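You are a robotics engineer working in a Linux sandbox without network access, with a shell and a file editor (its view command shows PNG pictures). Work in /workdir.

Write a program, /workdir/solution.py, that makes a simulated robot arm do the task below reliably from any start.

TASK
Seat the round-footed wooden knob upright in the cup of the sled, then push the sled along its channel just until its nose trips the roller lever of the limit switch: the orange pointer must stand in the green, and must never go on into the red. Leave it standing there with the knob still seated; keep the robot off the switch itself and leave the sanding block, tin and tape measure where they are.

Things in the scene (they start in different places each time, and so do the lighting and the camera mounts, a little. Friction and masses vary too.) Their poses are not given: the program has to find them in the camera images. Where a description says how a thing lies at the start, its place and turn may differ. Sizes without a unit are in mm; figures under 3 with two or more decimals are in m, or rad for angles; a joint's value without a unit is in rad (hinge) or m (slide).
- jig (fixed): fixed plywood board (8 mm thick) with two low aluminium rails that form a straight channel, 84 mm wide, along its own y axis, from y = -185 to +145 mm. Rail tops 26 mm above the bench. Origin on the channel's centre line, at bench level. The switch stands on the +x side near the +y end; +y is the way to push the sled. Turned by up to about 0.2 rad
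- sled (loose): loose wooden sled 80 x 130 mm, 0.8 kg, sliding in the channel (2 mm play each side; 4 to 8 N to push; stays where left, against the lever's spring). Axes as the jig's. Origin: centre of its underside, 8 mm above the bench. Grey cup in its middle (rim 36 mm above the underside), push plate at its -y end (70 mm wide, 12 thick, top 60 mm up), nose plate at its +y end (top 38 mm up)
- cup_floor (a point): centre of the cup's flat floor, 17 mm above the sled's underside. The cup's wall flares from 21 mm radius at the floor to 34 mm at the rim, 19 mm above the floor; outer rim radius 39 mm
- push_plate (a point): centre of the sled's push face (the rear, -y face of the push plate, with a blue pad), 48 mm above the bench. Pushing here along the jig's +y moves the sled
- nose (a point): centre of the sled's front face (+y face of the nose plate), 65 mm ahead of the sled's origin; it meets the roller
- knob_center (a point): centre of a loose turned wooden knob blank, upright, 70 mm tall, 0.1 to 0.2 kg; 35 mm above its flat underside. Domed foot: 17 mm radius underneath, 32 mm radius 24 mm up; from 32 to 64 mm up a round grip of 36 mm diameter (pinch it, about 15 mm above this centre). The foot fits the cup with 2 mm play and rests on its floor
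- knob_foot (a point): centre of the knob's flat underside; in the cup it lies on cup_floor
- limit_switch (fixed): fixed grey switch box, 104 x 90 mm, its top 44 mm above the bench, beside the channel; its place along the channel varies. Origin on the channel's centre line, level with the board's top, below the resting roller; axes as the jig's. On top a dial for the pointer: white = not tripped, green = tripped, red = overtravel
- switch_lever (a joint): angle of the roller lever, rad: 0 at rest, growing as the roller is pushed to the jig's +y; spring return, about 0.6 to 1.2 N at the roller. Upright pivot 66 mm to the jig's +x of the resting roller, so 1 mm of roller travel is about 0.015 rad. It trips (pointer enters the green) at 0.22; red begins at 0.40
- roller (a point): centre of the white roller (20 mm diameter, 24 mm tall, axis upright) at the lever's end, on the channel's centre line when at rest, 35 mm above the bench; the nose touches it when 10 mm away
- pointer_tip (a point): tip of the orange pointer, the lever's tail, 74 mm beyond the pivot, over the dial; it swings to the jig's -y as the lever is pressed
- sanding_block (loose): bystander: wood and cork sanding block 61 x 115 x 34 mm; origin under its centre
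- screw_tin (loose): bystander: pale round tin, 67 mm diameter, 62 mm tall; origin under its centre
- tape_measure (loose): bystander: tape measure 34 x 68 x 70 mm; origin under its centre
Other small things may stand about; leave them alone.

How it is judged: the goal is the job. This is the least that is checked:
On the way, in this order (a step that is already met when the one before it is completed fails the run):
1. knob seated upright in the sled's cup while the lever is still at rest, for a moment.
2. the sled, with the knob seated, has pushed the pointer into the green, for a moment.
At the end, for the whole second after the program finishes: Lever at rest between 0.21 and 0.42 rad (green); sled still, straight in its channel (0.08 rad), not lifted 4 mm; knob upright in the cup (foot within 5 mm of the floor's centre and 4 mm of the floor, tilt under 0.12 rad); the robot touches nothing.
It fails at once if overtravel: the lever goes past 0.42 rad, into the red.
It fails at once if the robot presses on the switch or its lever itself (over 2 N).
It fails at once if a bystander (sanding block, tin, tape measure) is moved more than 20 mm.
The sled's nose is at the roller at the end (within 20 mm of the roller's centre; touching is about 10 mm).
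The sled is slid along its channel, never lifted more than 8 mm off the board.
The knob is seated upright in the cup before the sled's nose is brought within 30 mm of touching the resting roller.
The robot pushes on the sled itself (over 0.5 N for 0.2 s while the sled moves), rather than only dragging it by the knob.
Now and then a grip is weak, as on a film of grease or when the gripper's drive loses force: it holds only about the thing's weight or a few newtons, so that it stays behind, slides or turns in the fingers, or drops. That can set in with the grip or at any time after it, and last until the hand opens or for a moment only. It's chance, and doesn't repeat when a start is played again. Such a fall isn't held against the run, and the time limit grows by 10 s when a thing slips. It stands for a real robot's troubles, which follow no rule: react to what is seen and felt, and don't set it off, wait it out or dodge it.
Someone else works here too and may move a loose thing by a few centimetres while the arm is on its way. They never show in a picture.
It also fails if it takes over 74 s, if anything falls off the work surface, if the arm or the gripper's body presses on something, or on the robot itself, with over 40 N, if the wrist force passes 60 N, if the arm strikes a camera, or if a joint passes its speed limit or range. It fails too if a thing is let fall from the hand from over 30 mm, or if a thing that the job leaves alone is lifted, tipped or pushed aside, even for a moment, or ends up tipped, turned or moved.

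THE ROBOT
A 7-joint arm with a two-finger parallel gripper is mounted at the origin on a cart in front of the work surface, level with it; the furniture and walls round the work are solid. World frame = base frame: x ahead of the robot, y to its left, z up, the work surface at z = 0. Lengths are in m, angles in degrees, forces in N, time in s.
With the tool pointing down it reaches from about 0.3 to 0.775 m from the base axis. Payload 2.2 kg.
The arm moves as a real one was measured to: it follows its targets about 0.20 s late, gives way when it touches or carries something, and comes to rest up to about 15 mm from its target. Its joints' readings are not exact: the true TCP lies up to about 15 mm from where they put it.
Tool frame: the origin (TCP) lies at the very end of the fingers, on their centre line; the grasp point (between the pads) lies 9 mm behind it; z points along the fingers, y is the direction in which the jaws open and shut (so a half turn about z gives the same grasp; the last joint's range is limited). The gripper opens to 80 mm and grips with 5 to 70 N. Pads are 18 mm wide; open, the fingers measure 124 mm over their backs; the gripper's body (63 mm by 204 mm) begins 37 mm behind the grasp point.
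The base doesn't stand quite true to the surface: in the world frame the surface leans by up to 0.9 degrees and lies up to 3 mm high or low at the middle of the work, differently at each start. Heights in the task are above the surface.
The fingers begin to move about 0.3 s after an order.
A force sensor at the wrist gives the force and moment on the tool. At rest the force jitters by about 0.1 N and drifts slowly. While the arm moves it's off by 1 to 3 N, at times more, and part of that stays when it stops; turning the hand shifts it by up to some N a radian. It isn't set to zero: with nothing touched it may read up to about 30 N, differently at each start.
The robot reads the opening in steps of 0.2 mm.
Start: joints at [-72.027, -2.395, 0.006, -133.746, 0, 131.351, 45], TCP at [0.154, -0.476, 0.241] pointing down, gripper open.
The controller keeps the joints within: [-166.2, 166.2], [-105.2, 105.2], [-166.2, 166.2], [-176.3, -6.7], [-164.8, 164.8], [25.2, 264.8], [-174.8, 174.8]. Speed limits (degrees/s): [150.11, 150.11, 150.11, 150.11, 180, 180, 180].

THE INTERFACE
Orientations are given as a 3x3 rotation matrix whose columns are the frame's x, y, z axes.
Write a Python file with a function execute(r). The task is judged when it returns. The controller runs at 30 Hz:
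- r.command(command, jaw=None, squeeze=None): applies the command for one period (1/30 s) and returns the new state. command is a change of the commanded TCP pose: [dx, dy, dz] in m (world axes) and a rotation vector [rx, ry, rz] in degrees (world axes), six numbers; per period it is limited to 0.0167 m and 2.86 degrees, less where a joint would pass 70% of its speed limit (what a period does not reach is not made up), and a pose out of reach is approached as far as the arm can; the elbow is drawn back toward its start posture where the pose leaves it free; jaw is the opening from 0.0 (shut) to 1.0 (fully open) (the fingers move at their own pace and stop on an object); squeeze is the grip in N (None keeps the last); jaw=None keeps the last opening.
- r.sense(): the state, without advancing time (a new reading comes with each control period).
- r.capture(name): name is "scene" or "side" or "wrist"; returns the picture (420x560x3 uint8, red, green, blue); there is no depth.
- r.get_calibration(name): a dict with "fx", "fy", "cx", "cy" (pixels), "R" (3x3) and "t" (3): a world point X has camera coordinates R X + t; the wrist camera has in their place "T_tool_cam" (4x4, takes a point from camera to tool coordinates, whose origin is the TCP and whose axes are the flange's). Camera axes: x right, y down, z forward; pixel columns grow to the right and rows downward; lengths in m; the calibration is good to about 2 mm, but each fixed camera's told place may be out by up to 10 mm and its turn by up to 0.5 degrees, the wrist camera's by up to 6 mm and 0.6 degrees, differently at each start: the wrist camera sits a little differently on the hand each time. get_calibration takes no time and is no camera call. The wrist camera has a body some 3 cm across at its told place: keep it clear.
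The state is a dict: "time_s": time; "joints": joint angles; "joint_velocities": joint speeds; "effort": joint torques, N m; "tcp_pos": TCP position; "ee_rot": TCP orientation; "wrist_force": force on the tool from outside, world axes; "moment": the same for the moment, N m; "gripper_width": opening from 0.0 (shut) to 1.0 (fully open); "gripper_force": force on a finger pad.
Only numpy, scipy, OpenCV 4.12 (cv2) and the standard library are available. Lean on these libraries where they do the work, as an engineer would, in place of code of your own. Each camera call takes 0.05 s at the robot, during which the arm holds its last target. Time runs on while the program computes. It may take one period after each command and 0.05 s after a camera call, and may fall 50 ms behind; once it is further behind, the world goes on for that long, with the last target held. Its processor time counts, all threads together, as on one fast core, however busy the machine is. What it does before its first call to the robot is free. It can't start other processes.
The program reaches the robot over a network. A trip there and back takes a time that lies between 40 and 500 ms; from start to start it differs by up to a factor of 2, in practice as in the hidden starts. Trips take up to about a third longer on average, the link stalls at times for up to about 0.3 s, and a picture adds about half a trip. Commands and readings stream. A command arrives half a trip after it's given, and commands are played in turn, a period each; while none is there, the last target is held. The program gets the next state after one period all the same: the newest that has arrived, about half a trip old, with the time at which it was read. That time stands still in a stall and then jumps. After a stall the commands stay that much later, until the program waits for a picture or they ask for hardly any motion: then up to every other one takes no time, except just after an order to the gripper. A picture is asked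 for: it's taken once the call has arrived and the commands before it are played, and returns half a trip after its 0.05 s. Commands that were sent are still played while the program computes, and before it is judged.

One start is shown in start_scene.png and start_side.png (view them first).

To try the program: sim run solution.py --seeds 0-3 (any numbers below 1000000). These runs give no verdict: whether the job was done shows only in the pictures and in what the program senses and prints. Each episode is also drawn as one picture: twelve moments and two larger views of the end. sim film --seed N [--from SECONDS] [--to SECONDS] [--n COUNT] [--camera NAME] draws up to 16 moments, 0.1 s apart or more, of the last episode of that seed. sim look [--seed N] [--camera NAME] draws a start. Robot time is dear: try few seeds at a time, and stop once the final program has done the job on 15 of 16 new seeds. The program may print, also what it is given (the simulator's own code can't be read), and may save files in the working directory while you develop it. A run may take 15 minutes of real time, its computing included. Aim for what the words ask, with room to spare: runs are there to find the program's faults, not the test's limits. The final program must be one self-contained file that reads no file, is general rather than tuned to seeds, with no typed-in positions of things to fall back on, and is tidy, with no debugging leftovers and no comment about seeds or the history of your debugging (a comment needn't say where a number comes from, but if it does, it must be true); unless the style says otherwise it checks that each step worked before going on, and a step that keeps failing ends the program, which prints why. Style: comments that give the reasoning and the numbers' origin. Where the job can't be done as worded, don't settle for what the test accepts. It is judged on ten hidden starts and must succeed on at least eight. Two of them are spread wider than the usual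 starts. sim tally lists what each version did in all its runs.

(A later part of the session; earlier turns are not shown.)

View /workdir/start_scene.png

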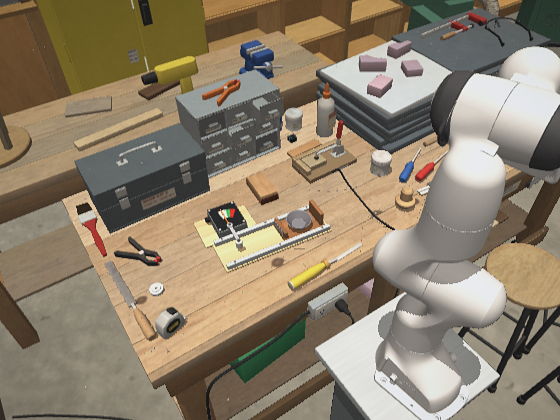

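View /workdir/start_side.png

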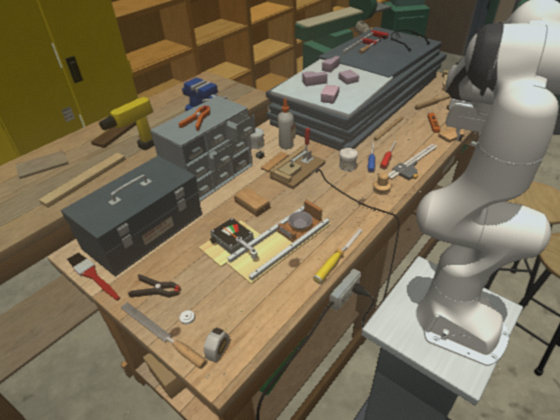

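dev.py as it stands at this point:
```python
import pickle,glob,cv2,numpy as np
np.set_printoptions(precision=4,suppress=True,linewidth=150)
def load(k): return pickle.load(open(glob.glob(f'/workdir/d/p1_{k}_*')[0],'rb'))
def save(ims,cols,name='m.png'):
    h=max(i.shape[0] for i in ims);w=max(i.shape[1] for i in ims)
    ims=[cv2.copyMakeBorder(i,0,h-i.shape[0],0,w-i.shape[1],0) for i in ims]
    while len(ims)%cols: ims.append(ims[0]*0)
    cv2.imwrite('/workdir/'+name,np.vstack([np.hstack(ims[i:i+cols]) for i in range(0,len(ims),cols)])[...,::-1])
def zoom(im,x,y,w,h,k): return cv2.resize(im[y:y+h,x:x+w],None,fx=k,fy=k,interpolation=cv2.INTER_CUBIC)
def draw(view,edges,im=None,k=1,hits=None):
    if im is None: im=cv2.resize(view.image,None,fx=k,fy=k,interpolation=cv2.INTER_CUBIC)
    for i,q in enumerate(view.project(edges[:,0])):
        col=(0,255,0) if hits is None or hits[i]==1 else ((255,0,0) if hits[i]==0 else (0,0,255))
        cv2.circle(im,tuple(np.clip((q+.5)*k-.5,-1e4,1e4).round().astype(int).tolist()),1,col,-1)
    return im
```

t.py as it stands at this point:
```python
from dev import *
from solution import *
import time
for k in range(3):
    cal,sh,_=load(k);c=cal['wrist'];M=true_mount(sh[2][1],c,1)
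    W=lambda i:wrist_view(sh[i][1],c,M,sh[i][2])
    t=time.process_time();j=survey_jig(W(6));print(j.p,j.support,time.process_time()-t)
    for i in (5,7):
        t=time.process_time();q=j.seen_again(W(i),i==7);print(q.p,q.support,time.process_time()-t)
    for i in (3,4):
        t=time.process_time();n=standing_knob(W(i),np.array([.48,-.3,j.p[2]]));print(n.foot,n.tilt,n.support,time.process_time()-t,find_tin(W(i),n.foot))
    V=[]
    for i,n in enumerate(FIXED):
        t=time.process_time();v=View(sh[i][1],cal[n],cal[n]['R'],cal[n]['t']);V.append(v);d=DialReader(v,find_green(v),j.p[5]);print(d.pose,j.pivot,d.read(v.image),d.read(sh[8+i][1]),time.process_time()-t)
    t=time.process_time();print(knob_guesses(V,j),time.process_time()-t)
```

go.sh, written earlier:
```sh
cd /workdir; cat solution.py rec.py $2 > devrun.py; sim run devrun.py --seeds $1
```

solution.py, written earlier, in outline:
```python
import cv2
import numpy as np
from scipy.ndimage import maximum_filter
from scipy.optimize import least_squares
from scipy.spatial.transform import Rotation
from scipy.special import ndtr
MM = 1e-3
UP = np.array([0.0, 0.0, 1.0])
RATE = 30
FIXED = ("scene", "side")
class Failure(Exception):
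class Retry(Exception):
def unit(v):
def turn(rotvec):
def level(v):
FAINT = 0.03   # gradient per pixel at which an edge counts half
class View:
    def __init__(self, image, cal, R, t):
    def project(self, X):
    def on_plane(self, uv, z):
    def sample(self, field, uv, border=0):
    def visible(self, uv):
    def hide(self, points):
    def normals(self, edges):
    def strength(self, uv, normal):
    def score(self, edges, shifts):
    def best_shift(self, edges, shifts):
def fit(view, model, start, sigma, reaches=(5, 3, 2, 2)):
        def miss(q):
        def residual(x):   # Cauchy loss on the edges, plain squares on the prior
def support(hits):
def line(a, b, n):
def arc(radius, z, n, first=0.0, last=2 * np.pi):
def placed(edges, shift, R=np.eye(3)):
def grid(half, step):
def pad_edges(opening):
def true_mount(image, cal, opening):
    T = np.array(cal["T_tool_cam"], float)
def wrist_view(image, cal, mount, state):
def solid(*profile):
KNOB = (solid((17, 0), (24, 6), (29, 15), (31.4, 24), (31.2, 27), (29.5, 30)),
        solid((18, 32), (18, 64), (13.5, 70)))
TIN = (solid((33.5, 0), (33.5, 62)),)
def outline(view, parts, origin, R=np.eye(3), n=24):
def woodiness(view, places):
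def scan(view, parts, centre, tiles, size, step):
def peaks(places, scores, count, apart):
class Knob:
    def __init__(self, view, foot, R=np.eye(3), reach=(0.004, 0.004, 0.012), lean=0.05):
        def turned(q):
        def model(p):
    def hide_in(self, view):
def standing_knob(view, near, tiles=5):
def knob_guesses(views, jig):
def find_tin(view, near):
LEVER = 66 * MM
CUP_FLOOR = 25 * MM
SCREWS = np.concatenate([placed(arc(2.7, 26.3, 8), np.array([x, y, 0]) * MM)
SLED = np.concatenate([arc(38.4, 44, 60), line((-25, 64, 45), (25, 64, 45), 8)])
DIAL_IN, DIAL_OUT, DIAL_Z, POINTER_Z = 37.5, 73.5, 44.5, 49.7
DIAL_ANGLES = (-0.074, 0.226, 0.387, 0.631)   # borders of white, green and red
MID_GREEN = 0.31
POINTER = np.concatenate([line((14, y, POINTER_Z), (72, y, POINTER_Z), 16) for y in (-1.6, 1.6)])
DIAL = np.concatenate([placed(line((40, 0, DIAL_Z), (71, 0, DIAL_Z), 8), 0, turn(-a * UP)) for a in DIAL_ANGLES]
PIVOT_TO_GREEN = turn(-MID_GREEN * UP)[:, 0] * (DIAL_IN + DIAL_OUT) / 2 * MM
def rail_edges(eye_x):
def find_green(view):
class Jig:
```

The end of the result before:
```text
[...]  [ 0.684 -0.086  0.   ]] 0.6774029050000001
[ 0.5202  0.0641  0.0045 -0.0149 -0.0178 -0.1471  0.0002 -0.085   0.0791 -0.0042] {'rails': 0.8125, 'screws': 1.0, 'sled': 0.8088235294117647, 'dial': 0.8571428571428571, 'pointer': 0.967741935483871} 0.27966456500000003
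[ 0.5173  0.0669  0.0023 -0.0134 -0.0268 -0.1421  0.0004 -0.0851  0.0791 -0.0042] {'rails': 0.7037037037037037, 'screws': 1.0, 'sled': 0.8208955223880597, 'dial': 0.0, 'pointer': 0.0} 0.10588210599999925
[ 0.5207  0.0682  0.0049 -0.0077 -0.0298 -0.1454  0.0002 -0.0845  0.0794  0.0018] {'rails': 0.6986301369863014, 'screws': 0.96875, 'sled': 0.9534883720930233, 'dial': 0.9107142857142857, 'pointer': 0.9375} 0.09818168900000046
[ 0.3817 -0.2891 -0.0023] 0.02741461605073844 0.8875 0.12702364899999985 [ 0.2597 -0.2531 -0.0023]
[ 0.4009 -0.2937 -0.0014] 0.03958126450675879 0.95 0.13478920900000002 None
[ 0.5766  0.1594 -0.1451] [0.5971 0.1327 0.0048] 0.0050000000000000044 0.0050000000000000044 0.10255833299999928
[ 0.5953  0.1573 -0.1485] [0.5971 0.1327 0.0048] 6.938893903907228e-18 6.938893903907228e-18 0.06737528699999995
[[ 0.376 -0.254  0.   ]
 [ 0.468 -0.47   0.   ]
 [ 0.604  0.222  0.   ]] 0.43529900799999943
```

```bash
cd /workdir; bash go.sh 0-2
```

```text
seed 0: ran (37.01 s, 1.05 s of it while the program computed)
  peaks (forces smoothed over 0.04 s; joint_speed as a share of its limit): {'wrist_N': 6.34, 'joint_speed': 0.33}
  printed:
      4.1 s  jig found; the sled has 111 mm to go
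     14.2 s  gripped: 35.0 mm, 40 N
     18.2 s  over the cup; in hand [-0.4  0.2 40.6] tilt 0.05 sup 0.81 {'rails': 0.8095238095238095, 'screws': 1.0, 'sled': 0.9393939393939394, 'dial': 0.0, 'pointer': 0.0}
     21.3 s  set down: 4.3 N, [-0.9  0.7 -0.6] mm from the aim
     23.7 s  knob [-0.5 -3.2 -0.1] mm from the cup's floor, tilted 0.02 rad sup 0.93 {'rails': 0.8955223880597015, 'screws': 1.0, 'sled': 0.9795918367346939, 'dial': 0.0, 'pointer': 0.0}
     29.9 s  dial [np.float64(0.0050000000000000044), np.float64(6.938893903907228e-18)], by the arm's travel -0.002
     31.4 s  dial [np.float64(0.12500000000000003), np.float64(0.13000000000000003)], by the arm's travel 0.175
     32.8 s  dial [np.float64(0.28500000000000003), np.float64(0.28)], by the arm's travel 0.292
     32.8 s  pushed with 6.2 N; [-1.3 -6.   3.1] [3.9 2.  2.8]
     35.6 s  knob [-0.4 -2.4 -0.4] mm from the cup's floor, tilted 0.01 rad sup 0.94 {'rails': 0.7818181818181819, 'screws': 0.875, 'sled': 1.0, 'dial': 0.75, 'pointer': 0.90625}
     35.6 s  the pointer stands at 0.299 rad; sled says 0.2
     35.6 s  done: the knob is seated and the pointer is in the green
    rec 27239350
seed 1: ran (38.16 s, 1.43 s of it while the program computed)
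  peaks (forces smoothed over 0.04 s; joint_speed as a share of its limit): {'wrist_N': 7.42, 'joint_speed': 0.32}
  printed:
      4.4 s  jig found; the sled has 128 mm to go
     15.0 s  gripped: 35.2 mm, 40 N
     18.4 s  over the cup; in hand [ 1.  -1.1 38.1] tilt 0.08 sup 0.81 {'rails': 0.7714285714285715, 'screws': 1.0, 'sled': 0.9696969696969697, 'dial': 0.0, 'pointer': 0.0}
     21.6 s  set down: 5.7 N, [-0.5  4.   2.1] mm from the aim
     23.9 s  knob [ 0.8 -2.7 -0.3] mm from the cup's floor, tilted 0.03 rad sup 0.97 {'rails': 0.7966101694915254, 'screws': 1.0, 'sled': 0.9361702127659575, 'dial': 0.0, 'pointer': 0.0}
     30.4 s  dial [np.float64(-0.004999999999999994), np.float64(-0.014999999999999996)], by the arm's travel -0.057
     32.2 s  dial [np.float64(0.10500000000000004), np.float64(0.09500000000000003)], by the arm's travel 0.182
     33.8 s  dial [np.float64(0.29500000000000004), np.float64(0.30000000000000004)], by the arm's travel 0.307
     33.8 s  pushed with 6.4 N; [-1.  -6.5  6. ] [10.7  4.9  0.8]
     36.6 s  knob [ 0.8 -2.8 -0.3] mm from the cup's floor, tilted 0.02 rad sup 0.97 {'rails': 0.875, 'screws': 0.8125, 'sled': 0.9814814814814815, 'dial': 0.75, 'pointer': 0.8125}
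     36.6 s  the pointer stands at 0.313 rad; sled says -0.5
     36.6 s  done: the knob is seated and the pointer is in the green
    rec 30733124
seed 2: ran (36.25 s, 1.37 s of it while the program computed)
  peaks (forces smoothed over 0.04 s; joint_speed as a share of its limit): {'wrist_N': 5.68, 'joint_speed': 0.32}; upsets: ['knob was moved 19 mm at 6.3 s']
  printed:
      4.2 s  jig found; the sled has 109 mm to go
     14.3 s  gripped: 35.2 mm, 40 N
     18.1 s  over the cup; in hand [-1.6  1.  39.8] tilt 0.07 sup 0.91 {'rails': 0.725, 'screws': 1.0, 'sled': 0.9411764705882353, 'dial': 0.0, 'pointer': 0.0}
     20.8 s  set down: 3.1 N, [ 1.2  0.4 -0.3] mm from the aim
     23.3 s  knob [ 0.3 -2.5 -0.2] mm from the cup's floor, tilted 0.02 rad sup 0.99 {'rails': 0.796875, 'screws': 1.0, 'sled': 0.96, 'dial': 0.0, 'pointer': 0.0}
     29.2 s  dial [np.float64(0.0050000000000000044), np.float64(6.938893903907228e-18)], by the arm's travel 0.002
     30.6 s  dial [np.float64(0.13500000000000004), np.float64(0.13000000000000003)], by the arm's travel 0.179
     32.0 s  dial [np.float64(0.30000000000000004), np.float64(0.29000000000000004)], by the arm's travel 0.302
     32.0 s  pushed with 4.1 N; [-2.  -3.8  1.6] [3.4 2.5 2.5]
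     34.8 s  knob [ 0.2 -2.6 -0. ] mm from the cup's floor, tilted 0.01 rad sup 0.97 {'rails': 0.75, 'screws': 1.0, 'sled': 0.9130434782608695, 'dial': 0.6964285714285714, 'pointer': 0.96875}
     34.8 s  the pointer stands at 0.296 rad; sled says -0.4
     34.8 s  done: the knob is seated and the pointer is in the green
    rec 27165424
seed 0 drawn, picture: /workdir/pics/film_8_0.png
seed 1 drawn, picture: /workdir/pics/film_8_1.png
seed 2 drawn, picture: /workdir/pics/film_8_2.png
3 run
```

View /workdir/pics/film_8_1.png

```bash
cd /workdir; python3 -c "
from dev import *
cal,sh,log=load('30733124')
save([s[1] for s in sh if s[0]=='wrist'][1:],3)
for c,k,s in log[::5]:
  if 24<s['time_s']<35: print(round(s['time_s'],2),(s['tcp_pos']*1e3).round(1),(s['wrist_force']-log[0][2]['wrist_force']).round(1))
"
```

View /workdir/m.png

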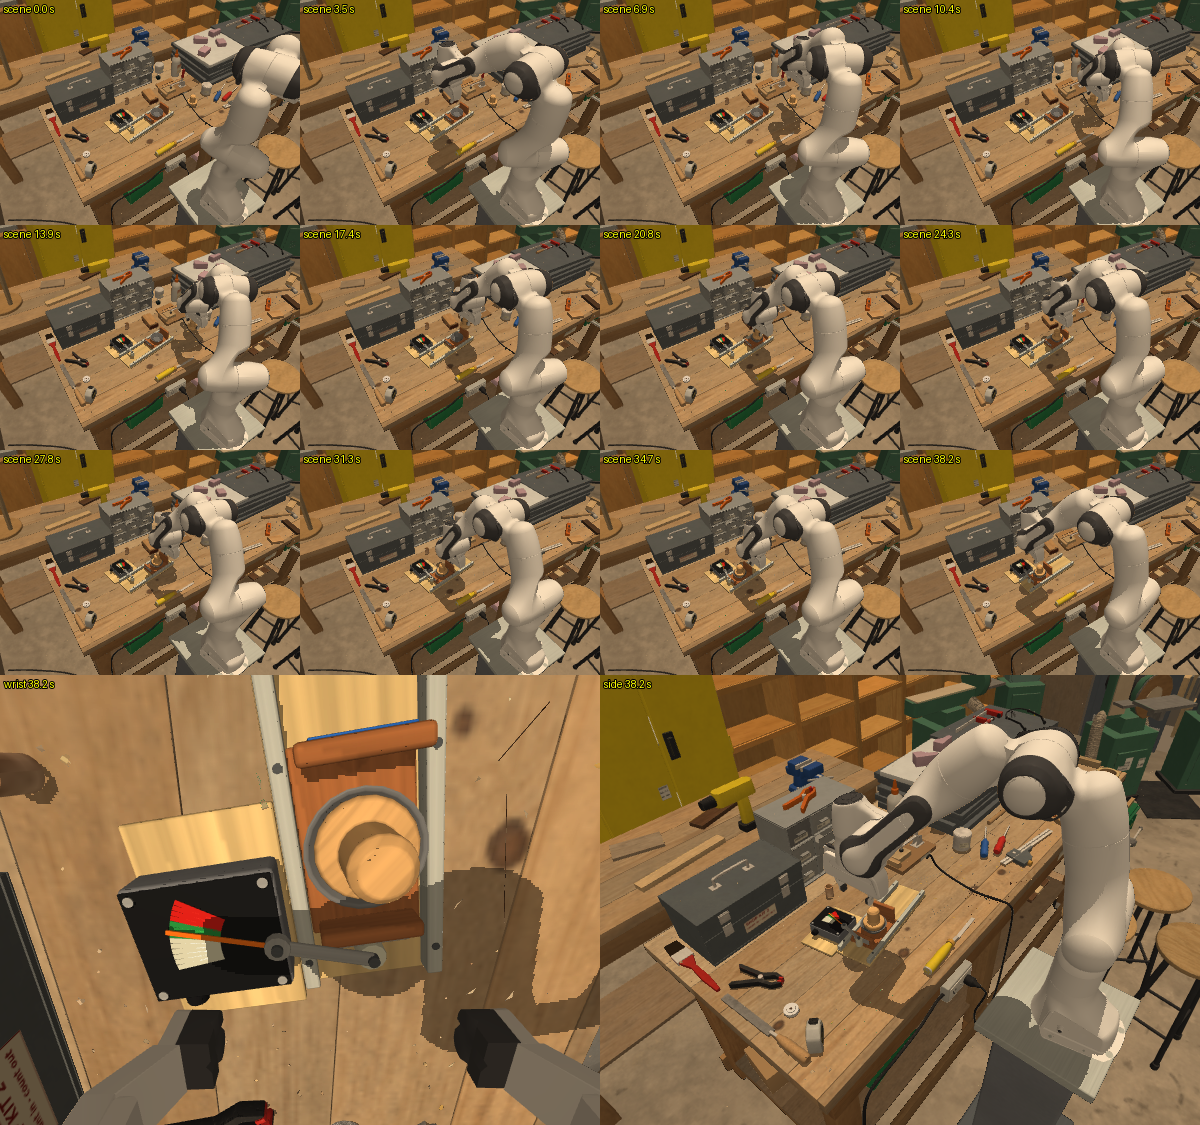

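```text
24.14 [576.9 -59.7 134.5] [ 0.3  0.1 -0.2]
24.28 [576.9 -59.9 134.5] [ 0.3 -0.   0.2]
24.48 [576.1 -67.  134.5] [ 1.1  1.  -0.1]
24.65 [575.3 -88.4 134.4] [-0.4  1.9 -0.7]
24.79 [ 576.9 -115.1  133.8] [ 0.9 -0.2 -0.7]
24.98 [ 579.9 -141.9  131.2] [ 0.5 -1.9 -0.4]
25.14 [ 580.7 -142.6  128. ] [ 0.9 -0.5  0.9]
25.32 [ 580.9 -134.2  122.7] [0.6 0.2 0.9]
25.48 [ 579.3 -132.1  112.5] [ 0.1 -0.3  0.3]
25.65 [ 578.  -134.8   95.8] [-0.3  0.1  0.1]
25.82 [ 577.1 -138.    76.8] [-0.8  0.4 -0.1]
25.98 [ 577.4 -138.8   60.3] [-0.3  0.1 -0.1]
26.14 [ 578.9 -139.3   49.8] [-0.1 -0.7 -0.7]
26.32 [ 580.9 -140.9   45.6] [ 0.7  0.  -0.2]
26.47 [ 582.1 -142.2   46. ] [-0.   0.1 -0.2]
26.64 [ 582.5 -142.9   46.3] [ 0.1 -0.2  0.2]
26.8 [ 582.5 -142.9   46.3] [-0.1 -0.5  0.2]
26.98 [ 582.5 -142.7   46.3] [-0.  -0.2  0.2]
27.14 [ 582.8 -141.9   46.3] [ 0.1 -0.5  0. ]
27.32 [ 583.4 -139.3   46.3] [ 0.1 -0.5  0.4]
27.47 [ 584.2 -135.    46.2] [-0.2 -0.5 -0.3]
27.65 [ 584.3 -126.9   44.8] [ 0.3 -0.6 -0.1]
27.82 [ 585.4 -121.    44.1] [-0.3 -3.8  4. ]
27.98 [ 585.1 -115.9   44.1] [-0.3 -4.9  3.9]
28.15 [ 583.6 -106.2   44. ] [-0.5 -4.   4.3]
28.31 [581.9 -94.6  44. ] [-0.9 -4.6  4.3]
28.48 [580.  -81.7  44. ] [-0.4 -4.6  4.8]
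28.65 [578.3 -70.3  44. ] [-1.1 -5.3  4.9]
28.82 [576.6 -59.6  43.9] [-0.3 -4.3  4.6]
28.98 [575.2 -50.1  43.9] [-0.3 -4.2  5. ]
29.13 [574.  -41.7  43.9] [-0.3 -4.4  4.6]
29.28 [573.  -35.   43.9] [-0.6 -4.4  4.6]
29.48 [572.  -28.3  43.8] [-0.4 -4.2  4.8]
29.65 [571.4 -24.8  43.9] [ 0.  -4.4  4.6]
29.82 [571.2 -23.3  43.8] [-0.2 -4.4  4.3]
30.48 [571.2 -23.2  43.8] [ 0.1 -4.2  4.6]
30.64 [571.2 -23.2  43.8] [-0.2 -4.5  4.5]
30.82 [571.2 -23.   43.8] [-0.1 -5.1  4.8]
30.98 [570.8 -20.3  43.8] [ 0.2 -5.4  4.8]
31.14 [570.  -15.3  43.8] [-0.6 -4.8  4.6]
31.32 [569.2 -10.3  43.8] [-0.2 -5.1  5. ]
31.48 [568.9  -7.9  43.8] [-0.  -4.9  5.1]
31.62 [568.8  -7.6  43.8] [-0.1 -5.1  4.8]
32.27 [568.8  -7.6  43.8] [-0.  -5.2  5. ]
32.48 [568.8  -7.6  43.8] [-0.  -5.7  5.1]
32.63 [568.7  -6.9  43.8] [-0.2 -6.   5. ]
32.8 [568.2  -3.2  43.8] [-0.2 -5.3  5.4]
32.98 [567.4   2.1  43.8] [-0.5 -5.3  5.7]
33.13 [566.9   5.   43.8] [-0.2 -5.8  4.9]
33.27 [566.9   5.3  43.8] [-0.2 -5.5  5. ]
33.98 [566.9   5.3  43.8] [-0.1 -5.6  5. ]
34.14 [566.9   5.2  43.8] [ 0.3 -4.   4.2]
34.31 [566.    3.4  43.2] [-0.6  0.1  0.1]
34.47 [565.6  -5.6  42.9] [-0.1 -0.7 -0. ]
34.64 [565.6 -12.9  43.3] [-0.  -0.4  0.2]
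34.81 [569.  -13.4  54. ] [-0.4 -0.  -1.1]
34.98 [572.6 -13.6  82.9] [ 0.1 -0.7  0.6]
```

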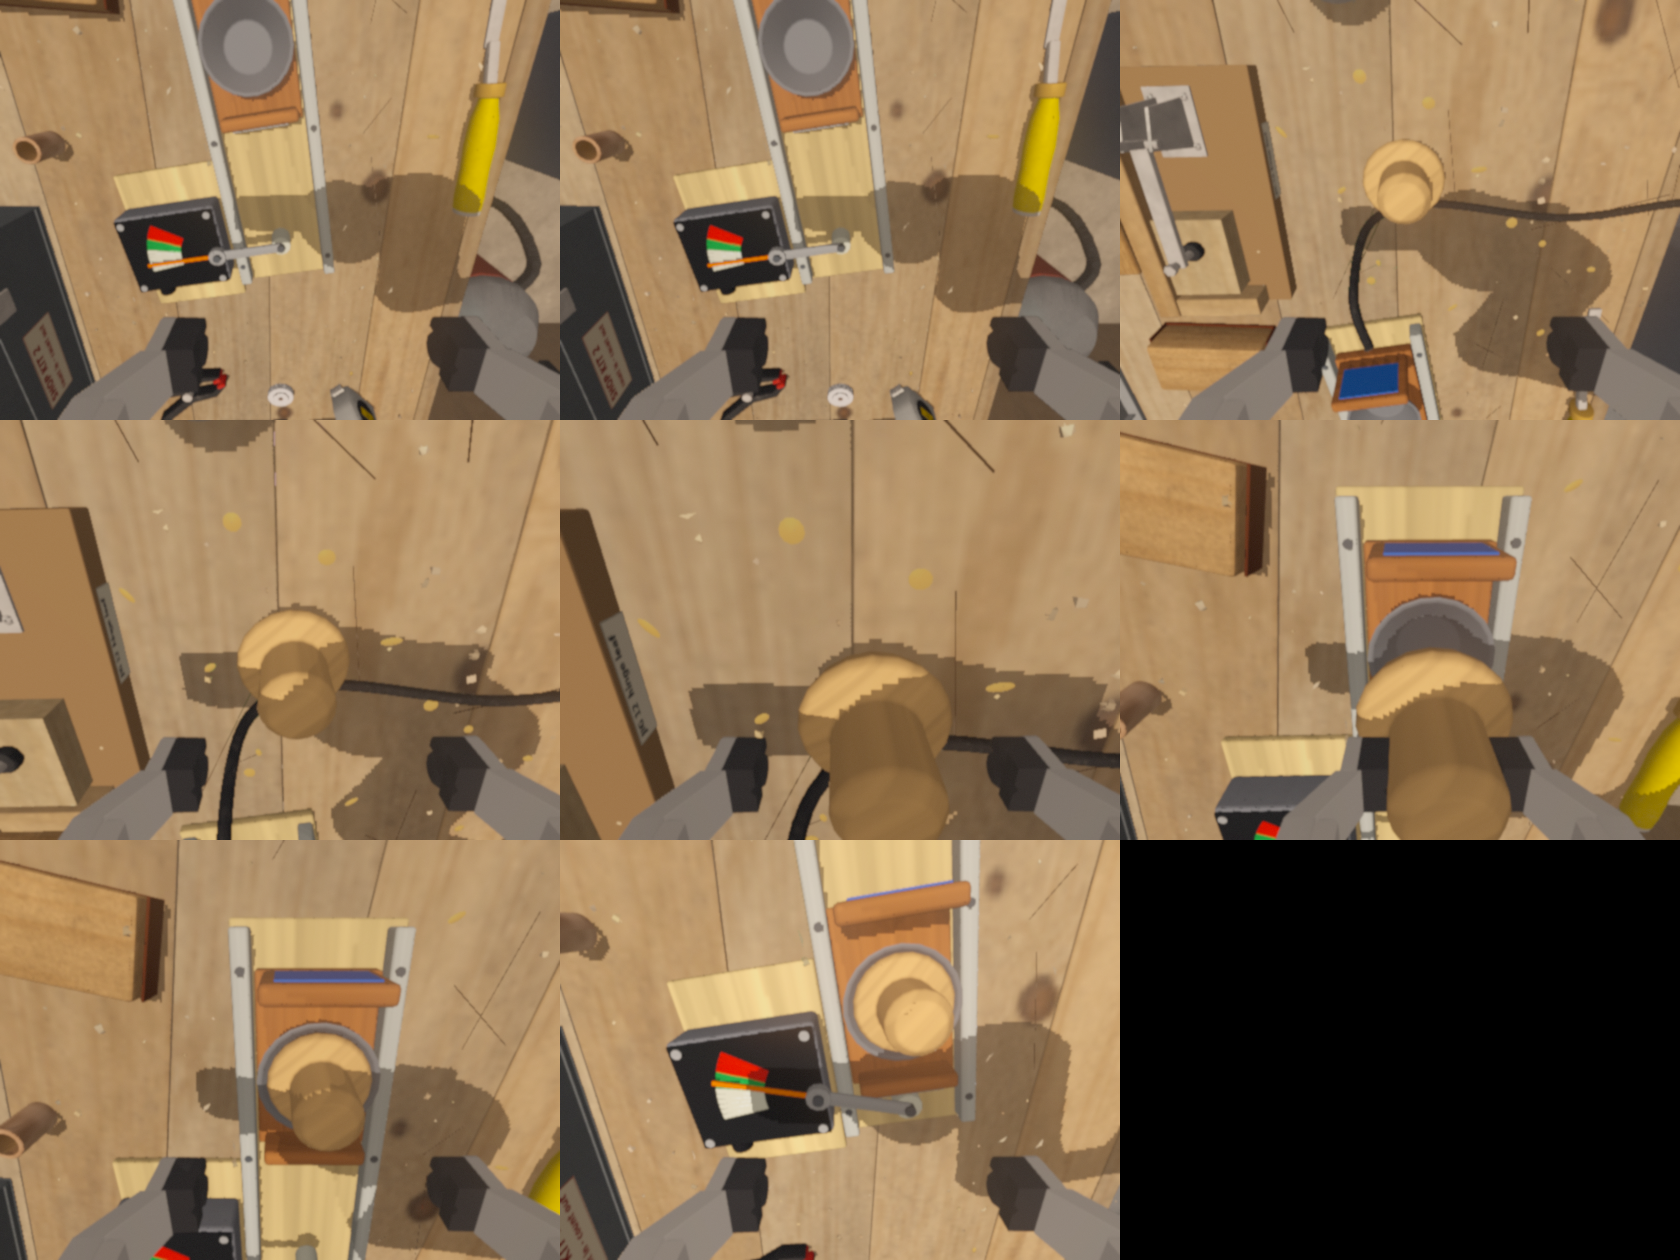

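```bash
cd /workdir; cat > t.py <<'E'
from dev import *
from solution import *
cal,sh,log=load('30733124')
P=sh[0][2]['tcp_pos']+np.cumsum([l[0][:3] for l in log],0)
for p,(c,k,s) in list(zip(P,log))[::6]:
  if 8<s['time_s']<29: print(round(s['time_s'],2),(p*1e3).round(1),(s['tcp_pos']*1e3).round(1),((p-s['tcp_pos'])*1e3).round(1),round(s['gripper_width'],2))
ims=[]
for n in('27239350','30733124','27165424'):
    cal,sh,log=load(n);c=cal['wrist'];M=true_mount(sh[0][1],c,1)
    for _,im,s in [x for x in sh if x[0]=='wrist']:
        if s['gripper_width']<.6 or s['tcp_pos'][2]<.06:
            v=wrist_view(im,c,M,s);k=Knob(v,s['tcp_pos']-.041*UP,reach=(.008,.008,.008),lean=.1);print(k.foot-s['tcp_pos'],k.axis,s['ee_rot'][:,2])
            ims.append(draw(v,placed(outline(v,KNOB,k.foot,k.R,48),k.foot,k.R),k=3)[640:,640:1300])
save(ims,3)
E
python3 t.py
```

View /workdir/m.png

```text
8.14 [ 536.  -310.1  107.1] [ 526.1 -296.5  162.6] [  9.9 -13.5 -55.4] 1.0
8.32 [ 536.5 -311.4   99.9] [ 525.8 -300.8  133.1] [ 10.6 -10.6 -33.2] 1.0
8.53 [ 536.5 -311.4   99.9] [ 526.5 -305.1  102.1] [10.  -6.3 -2.3] 1.0
8.75 [ 536.5 -311.4   99.9] [ 529.2 -307.1   96.7] [ 7.3 -4.2  3.1] 1.0
9.31 [ 537.  -306.5   99.9] [ 531.4 -308.    98.7] [5.6 1.5 1.2] 1.0
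9.49 [ 539.5 -307.8   96.7] [ 531.7 -307.6   98.7] [ 7.8 -0.2 -2. ] 1.0
9.71 [ 540.3 -309.6   85.5] [ 533.5 -304.3   98.6] [  6.8  -5.2 -13.2] 1.0
9.9 [ 540.7 -309.4   70. ] [ 533.2 -304.1   95.9] [  7.4  -5.3 -26. ] 1.0
10.11 [ 542.4 -309.4   55.4] [ 532.4 -305.3   83.8] [ 10.   -4.2 -28.4] 1.0
10.31 [ 543.8 -310.    46.6] [ 532.6 -304.9   67.3] [ 11.2  -5.1 -20.6] 1.0
10.51 [ 544.3 -310.4   45.4] [ 534.4 -304.9   53.4] [ 9.9 -5.5 -7.9] 1.0
10.71 [ 544.4 -310.5   45.4] [ 536.1 -305.8   46.4] [ 8.3 -4.6 -1. ] 1.0
10.88 [ 544.4 -310.2   45.4] [ 537.2 -306.7   46. ] [ 7.2 -3.5 -0.5] 1.0
11.11 [ 544.4 -310.2   45.4] [ 538.  -307.1   46.6] [ 6.4 -3.1 -1.1] 1.0
11.3 [ 544.4 -310.2   45.4] [ 538.  -307.    46.6] [ 6.4 -3.2 -1.1] 1.0
11.76 [ 544.3 -308.2   45.5] [ 538.  -307.1   46.6] [ 6.3 -1.1 -1.1] 1.0
11.96 [ 543.9 -307.2   45.5] [ 538.1 -306.9   46.6] [ 5.8 -0.3 -1.1] 1.0
12.15 [ 543.3 -307.4   45.5] [ 538.9 -305.4   46.6] [ 4.5 -1.9 -1.1] 1.0
12.34 [ 542.7 -306.9   45.2] [ 539.1 -305.    46.6] [ 3.6 -1.9 -1.3] 1.0
12.56 [ 542.2 -306.1   44.8] [ 538.8 -305.6   46.5] [ 3.4 -0.5 -1.8] 1.0
12.75 [ 541.8 -305.6   44.6] [ 538.8 -305.5   46.5] [ 3.  -0.1 -1.9] 1.0
12.96 [ 541.2 -305.3   44.4] [ 538.9 -305.    46.2] [ 2.3 -0.2 -1.8] 1.0
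13.15 [ 540.7 -304.9   44.3] [ 538.9 -304.9   46. ] [ 1.8 -0.1 -1.7] 1.0
13.35 [ 540.2 -304.5   44.2] [ 538.8 -304.9   45.8] [ 1.4  0.4 -1.6] 1.0
13.55 [ 539.7 -304.2   44.2] [ 538.8 -304.9   45.7] [ 1.   0.7 -1.5] 1.0
13.74 [ 539.3 -303.9   44.2] [ 538.6 -304.6   45.4] [ 0.7  0.7 -1.2] 1.0
13.95 [ 539.2 -303.8   44.2] [ 538.2 -304.3   45. ] [ 1.   0.5 -0.8] 1.0
14.16 [ 539.2 -303.8   44.2] [ 538.  -304.2   44.7] [ 1.3  0.4 -0.5] 1.0
14.36 [ 539.2 -303.8   44.2] [ 537.9 -304.2   44.6] [ 1.3  0.4 -0.5] 0.91
14.55 [ 539.2 -303.8   44.2] [ 537.9 -304.2   44.6] [ 1.3  0.4 -0.4] 0.68
14.75 [ 539.2 -303.8   44.2] [ 537.9 -304.2   44.6] [ 1.3  0.4 -0.4] 0.44
14.96 [ 539.2 -303.8   44.2] [ 537.9 -304.3   44.6] [ 1.3  0.4 -0.4] 0.44
15.16 [ 539.2 -303.8   51.3] [ 537.9 -304.3   44.6] [1.3 0.4 6.7] 0.44
15.36 [ 539.2 -303.8   75.5] [ 537.9 -304.3   44.6] [ 1.3  0.4 30.8] 0.44
15.53 [ 539.2 -303.8  106.3] [ 538.8 -304.8   46.9] [ 0.4  0.9 59.5] 0.44
15.75 [ 539.2 -303.8  130.5] [ 543.3 -307.6   70.3] [-4.1  3.7 60.2] 0.44
15.95 [ 539.2 -303.6  137.6] [ 545.2 -308.9   99.4] [-6.   5.3 38.2] 0.44
16.13 [ 540.8 -291.7  137.6] [ 545.3 -309.1  122. ] [-4.4 17.4 15.6] 0.44
16.34 [ 544.6 -263.6  137.6] [ 544.  -307.4  131.2] [ 0.6 43.8  6.4] 0.44
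16.56 [ 549.9 -223.4  137.6] [ 544.1 -293.8  127.9] [ 5.9 70.4  9.7] 0.44
16.76 [ 556.1 -177.1  137.6] [ 548.7 -263.2  126.7] [ 7.5 86.1 10.9] 0.44
16.94 [ 562.2 -131.3  137.6] [ 555.4 -222.6  127.6] [ 6.8 91.4 10. ] 0.44
17.16 [567.4 -92.7 137.6] [ 562.6 -169.2  128.4] [ 4.8 76.4  9.2] 0.44
17.36 [570.8 -67.1 137.6] [ 567.5 -122.4  128.9] [ 3.3 55.3  8.8] 0.44
17.52 [572.  -58.1 137.6] [570.4 -92.  129.3] [ 1.6 33.9  8.4] 0.44
17.76 [572.  -58.1 137.6] [573.  -63.  129.6] [-1.   4.8  8.1] 0.44
17.95 [572.  -58.1 137.6] [573.6 -56.7 129.5] [-1.6 -1.4  8.1] 0.44
18.51 [570.5 -57.8 137.6] [573.4 -58.6 129.4] [-2.9  0.8  8.2] 0.44
18.72 [567.8 -57.2 136.2] [573.3 -58.5 129.4] [-5.4  1.3  6.8] 0.44
18.92 [567.  -57.  125.5] [571.4 -58.3 128.8] [-4.4  1.4 -3.3] 0.44
19.12 [566.7 -56.8 108. ] [568.7 -58.  126. ] [ -2.    1.2 -18. ] 0.44
19.31 [567.2 -56.6  89.9] [565.  -57.7 118.9] [  2.2   1.1 -28.9] 0.44
19.5 [568.7 -56.6  77.8] [562.9 -57.3 104.7] [  5.8   0.7 -26.9] 0.44
19.72 [570.  -56.7  75.3] [561.8 -57.   85.2] [ 8.1  0.3 -9.9] 0.44
19.88 [571.5 -56.8  75.3] [560.9 -56.7  74.8] [10.6 -0.   0.5] 0.44
20.1 [572.7 -57.3  75.3] [562.2 -56.   73.5] [10.6 -1.3  1.8] 0.44
20.32 [573.5 -57.3  75.3] [563.5 -57.   74.1] [10.  -0.3  1.2] 0.44
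20.5 [574.  -57.   75.3] [564.6 -57.5  74.2] [9.3 0.5 1.1] 0.44
20.72 [574.2 -57.   75.1] [565.4 -57.3  74. ] [8.8 0.3 1.1] 0.44
20.92 [574.2 -57.   69. ] [565.9 -57.2  73.9] [ 8.4  0.2 -4.9] 0.44
21.12 [574.2 -57.   62.9] [566.  -56.8  73.3] [  8.3  -0.2 -10.4] 0.44
21.32 [574.2 -57.   62.8] [566.  -54.3  70. ] [ 8.3 -2.6 -7.2] 0.44
21.49 [574.2 -57.   62.8] [566.2 -53.2  68.6] [ 8.  -3.8 -5.8] 0.44
21.71 [574.2 -57.   62.8] [566.2 -53.2  68.6] [ 8.  -3.8 -5.8] 0.44
21.92 [574.2 -57.   62.8] [566.2 -53.2  68.6] [ 8.  -3.8 -5.8] 0.44
22.12 [574.2 -57.   62.8] [566.2 -53.3  68.5] [ 8.  -3.6 -5.8] 0.46
22.32 [574.2 -57.   62.8] [566.  -57.7  65.2] [ 8.2  0.8 -2.5] 0.68
22.52 [574.2 -57.   62.8] [566.2 -58.5  63.8] [ 8.   1.5 -1. ] 0.93
22.72 [574.2 -57.   73.7] [566.6 -58.3  64. ] [7.6 1.4 9.7] 1.0
22.88 [574.2 -57.  105.8] [567.2 -58.4  64.3] [ 7.1  1.4 41.5] 1.0
23.11 [574.2 -57.  133.1] [573.1 -59.   74.4] [ 1.2  2.1 58.8] 1.0
23.32 [574.2 -57.  137.2] [576.8 -59.9 104.4] [-2.5  2.9 32.7] 1.0
23.52 [574.2 -57.  137.2] [577.8 -59.8 130.8] [-3.5  2.8  6.3] 1.0
23.72 [574.2 -57.  137.2] [577.4 -59.6 134.8] [-3.1  2.6  2.3] 1.0
24.19 [576.6 -71.9 136. ] [576.9 -59.7 134.5] [ -0.3 -12.1   1.4] 1.0
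24.42 [ 582.2 -106.3  133.2] [576.6 -62.8 134.5] [  5.6 -43.5  -1.3] 1.0
24.62 [ 587.1 -136.4  130.8] [575.2 -82.9 134.5] [ 11.9 -53.5  -3.7] 0.83
24.79 [ 587.  -138.   129.6] [ 576.9 -115.1  133.8] [ 10.1 -22.9  -4.2] 0.61
25.02 [ 585.9 -129.6  120.3] [ 580.3 -143.8  130.6] [  5.6  14.2 -10.3] 0.33
25.21 [ 586.7 -134.2  102.3] [ 581.  -139.4  126.4] [  5.7   5.2 -24.1] 0.09
25.41 [ 586.7 -140.1   80.3] [ 579.9 -132.   117.9] [  6.8  -8.1 -37.6] 0.01
25.62 [ 587.1 -140.6   60.4] [ 578.3 -134.    99.6] [  8.8  -6.6 -39.1] 0.01
25.82 [ 588.6 -141.7   47.8] [ 577.1 -138.    76.8] [ 11.5  -3.7 -29. ] 0.01
26.02 [ 589.5 -143.5   45.2] [ 577.7 -138.9   57.6] [ 11.8  -4.6 -12.4] 0.01
26.22 [ 589.5 -144.3   45.2] [ 579.8 -139.9   47.1] [ 9.7 -4.4 -1.9] 0.01
26.41 [ 589.1 -144.5   45.2] [ 581.7 -141.8   45.7] [ 7.3 -2.7 -0.4] 0.01
26.62 [ 588.8 -143.    45.2] [ 582.5 -142.8   46.3] [ 6.3 -0.2 -1.2] 0.01
26.8 [ 588.1 -138.7   45.1] [ 582.5 -142.9   46.3] [ 5.6  4.2 -1.3] 0.01
27.01 [ 586.9 -131.7   44.9] [ 582.6 -142.6   46.3] [ 4.3 10.9 -1.4] 0.01
27.18 [ 585.4 -122.3   44.7] [ 582.8 -141.5   46.3] [ 2.5 19.2 -1.6] 0.01
27.42 [ 583.5 -110.9   44.4] [ 584.  -136.7   46.3] [-0.5 25.7 -1.9] 0.01
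27.62 [581.4 -98.1  44.1] [ 584.3 -128.5   45.1] [-3.  30.4 -1. ] 0.01
27.82 [579.1 -84.4  43.8] [ 585.4 -121.    44.1] [-6.3 36.6 -0.3] 0.01
28.02 [576.7 -70.4  43.5] [ 584.8 -114.3   44.1] [-8.1 43.9 -0.6] 0.01
28.22 [574.5 -56.6  43.2] [ 582.9 -101.4   44. ] [-8.5 44.8 -0.9] 0.01
28.42 [572.3 -43.8  42.8] [580.7 -86.5  44. ] [-8.4 42.7 -1.1] 0.01
28.62 [570.4 -32.5  42.6] [578.6 -72.5  44. ] [-8.1 40.1 -1.4] 0.01
28.82 [568.9 -23.1  42.4] [576.6 -59.6  43.9] [-7.8 36.5 -1.6] 0.01
[ 0.0002  0.001  -0.0428] [-0.0201  0.0529  0.9984] [-0.0075  0.0136 -0.9999]
[ 0.0005  0.     -0.0406] [-0.0397  0.0211  0.999 ] [-0.0239  0.0162 -0.9996]
[ 0.0004 -0.0003 -0.0406] [-0.0362  0.0307  0.9989] [-0.0239  0.0156 -0.9996]
[-0.0005  0.0003 -0.0419] [-0.0148  0.0849  0.9963] [-0.0116  0.0074 -0.9999]
[-0.0002 -0.0007 -0.0393] [-0.0032  0.0169  0.9999] [-0.0208  0.0169 -0.9996]
[ 0.0002  0.0008 -0.0425] [-0.0191  0.0593  0.9981] [-0.0109  0.0083 -0.9999]
[ 0.0016 -0.001  -0.0398] [-0.0538  0.0384  0.9978] [ 0.0061  0.0105 -0.9999]
[ 0.0016 -0.001  -0.0398] [-0.0572  0.0391  0.9976] [ 0.0061  0.0097 -0.9999]
```

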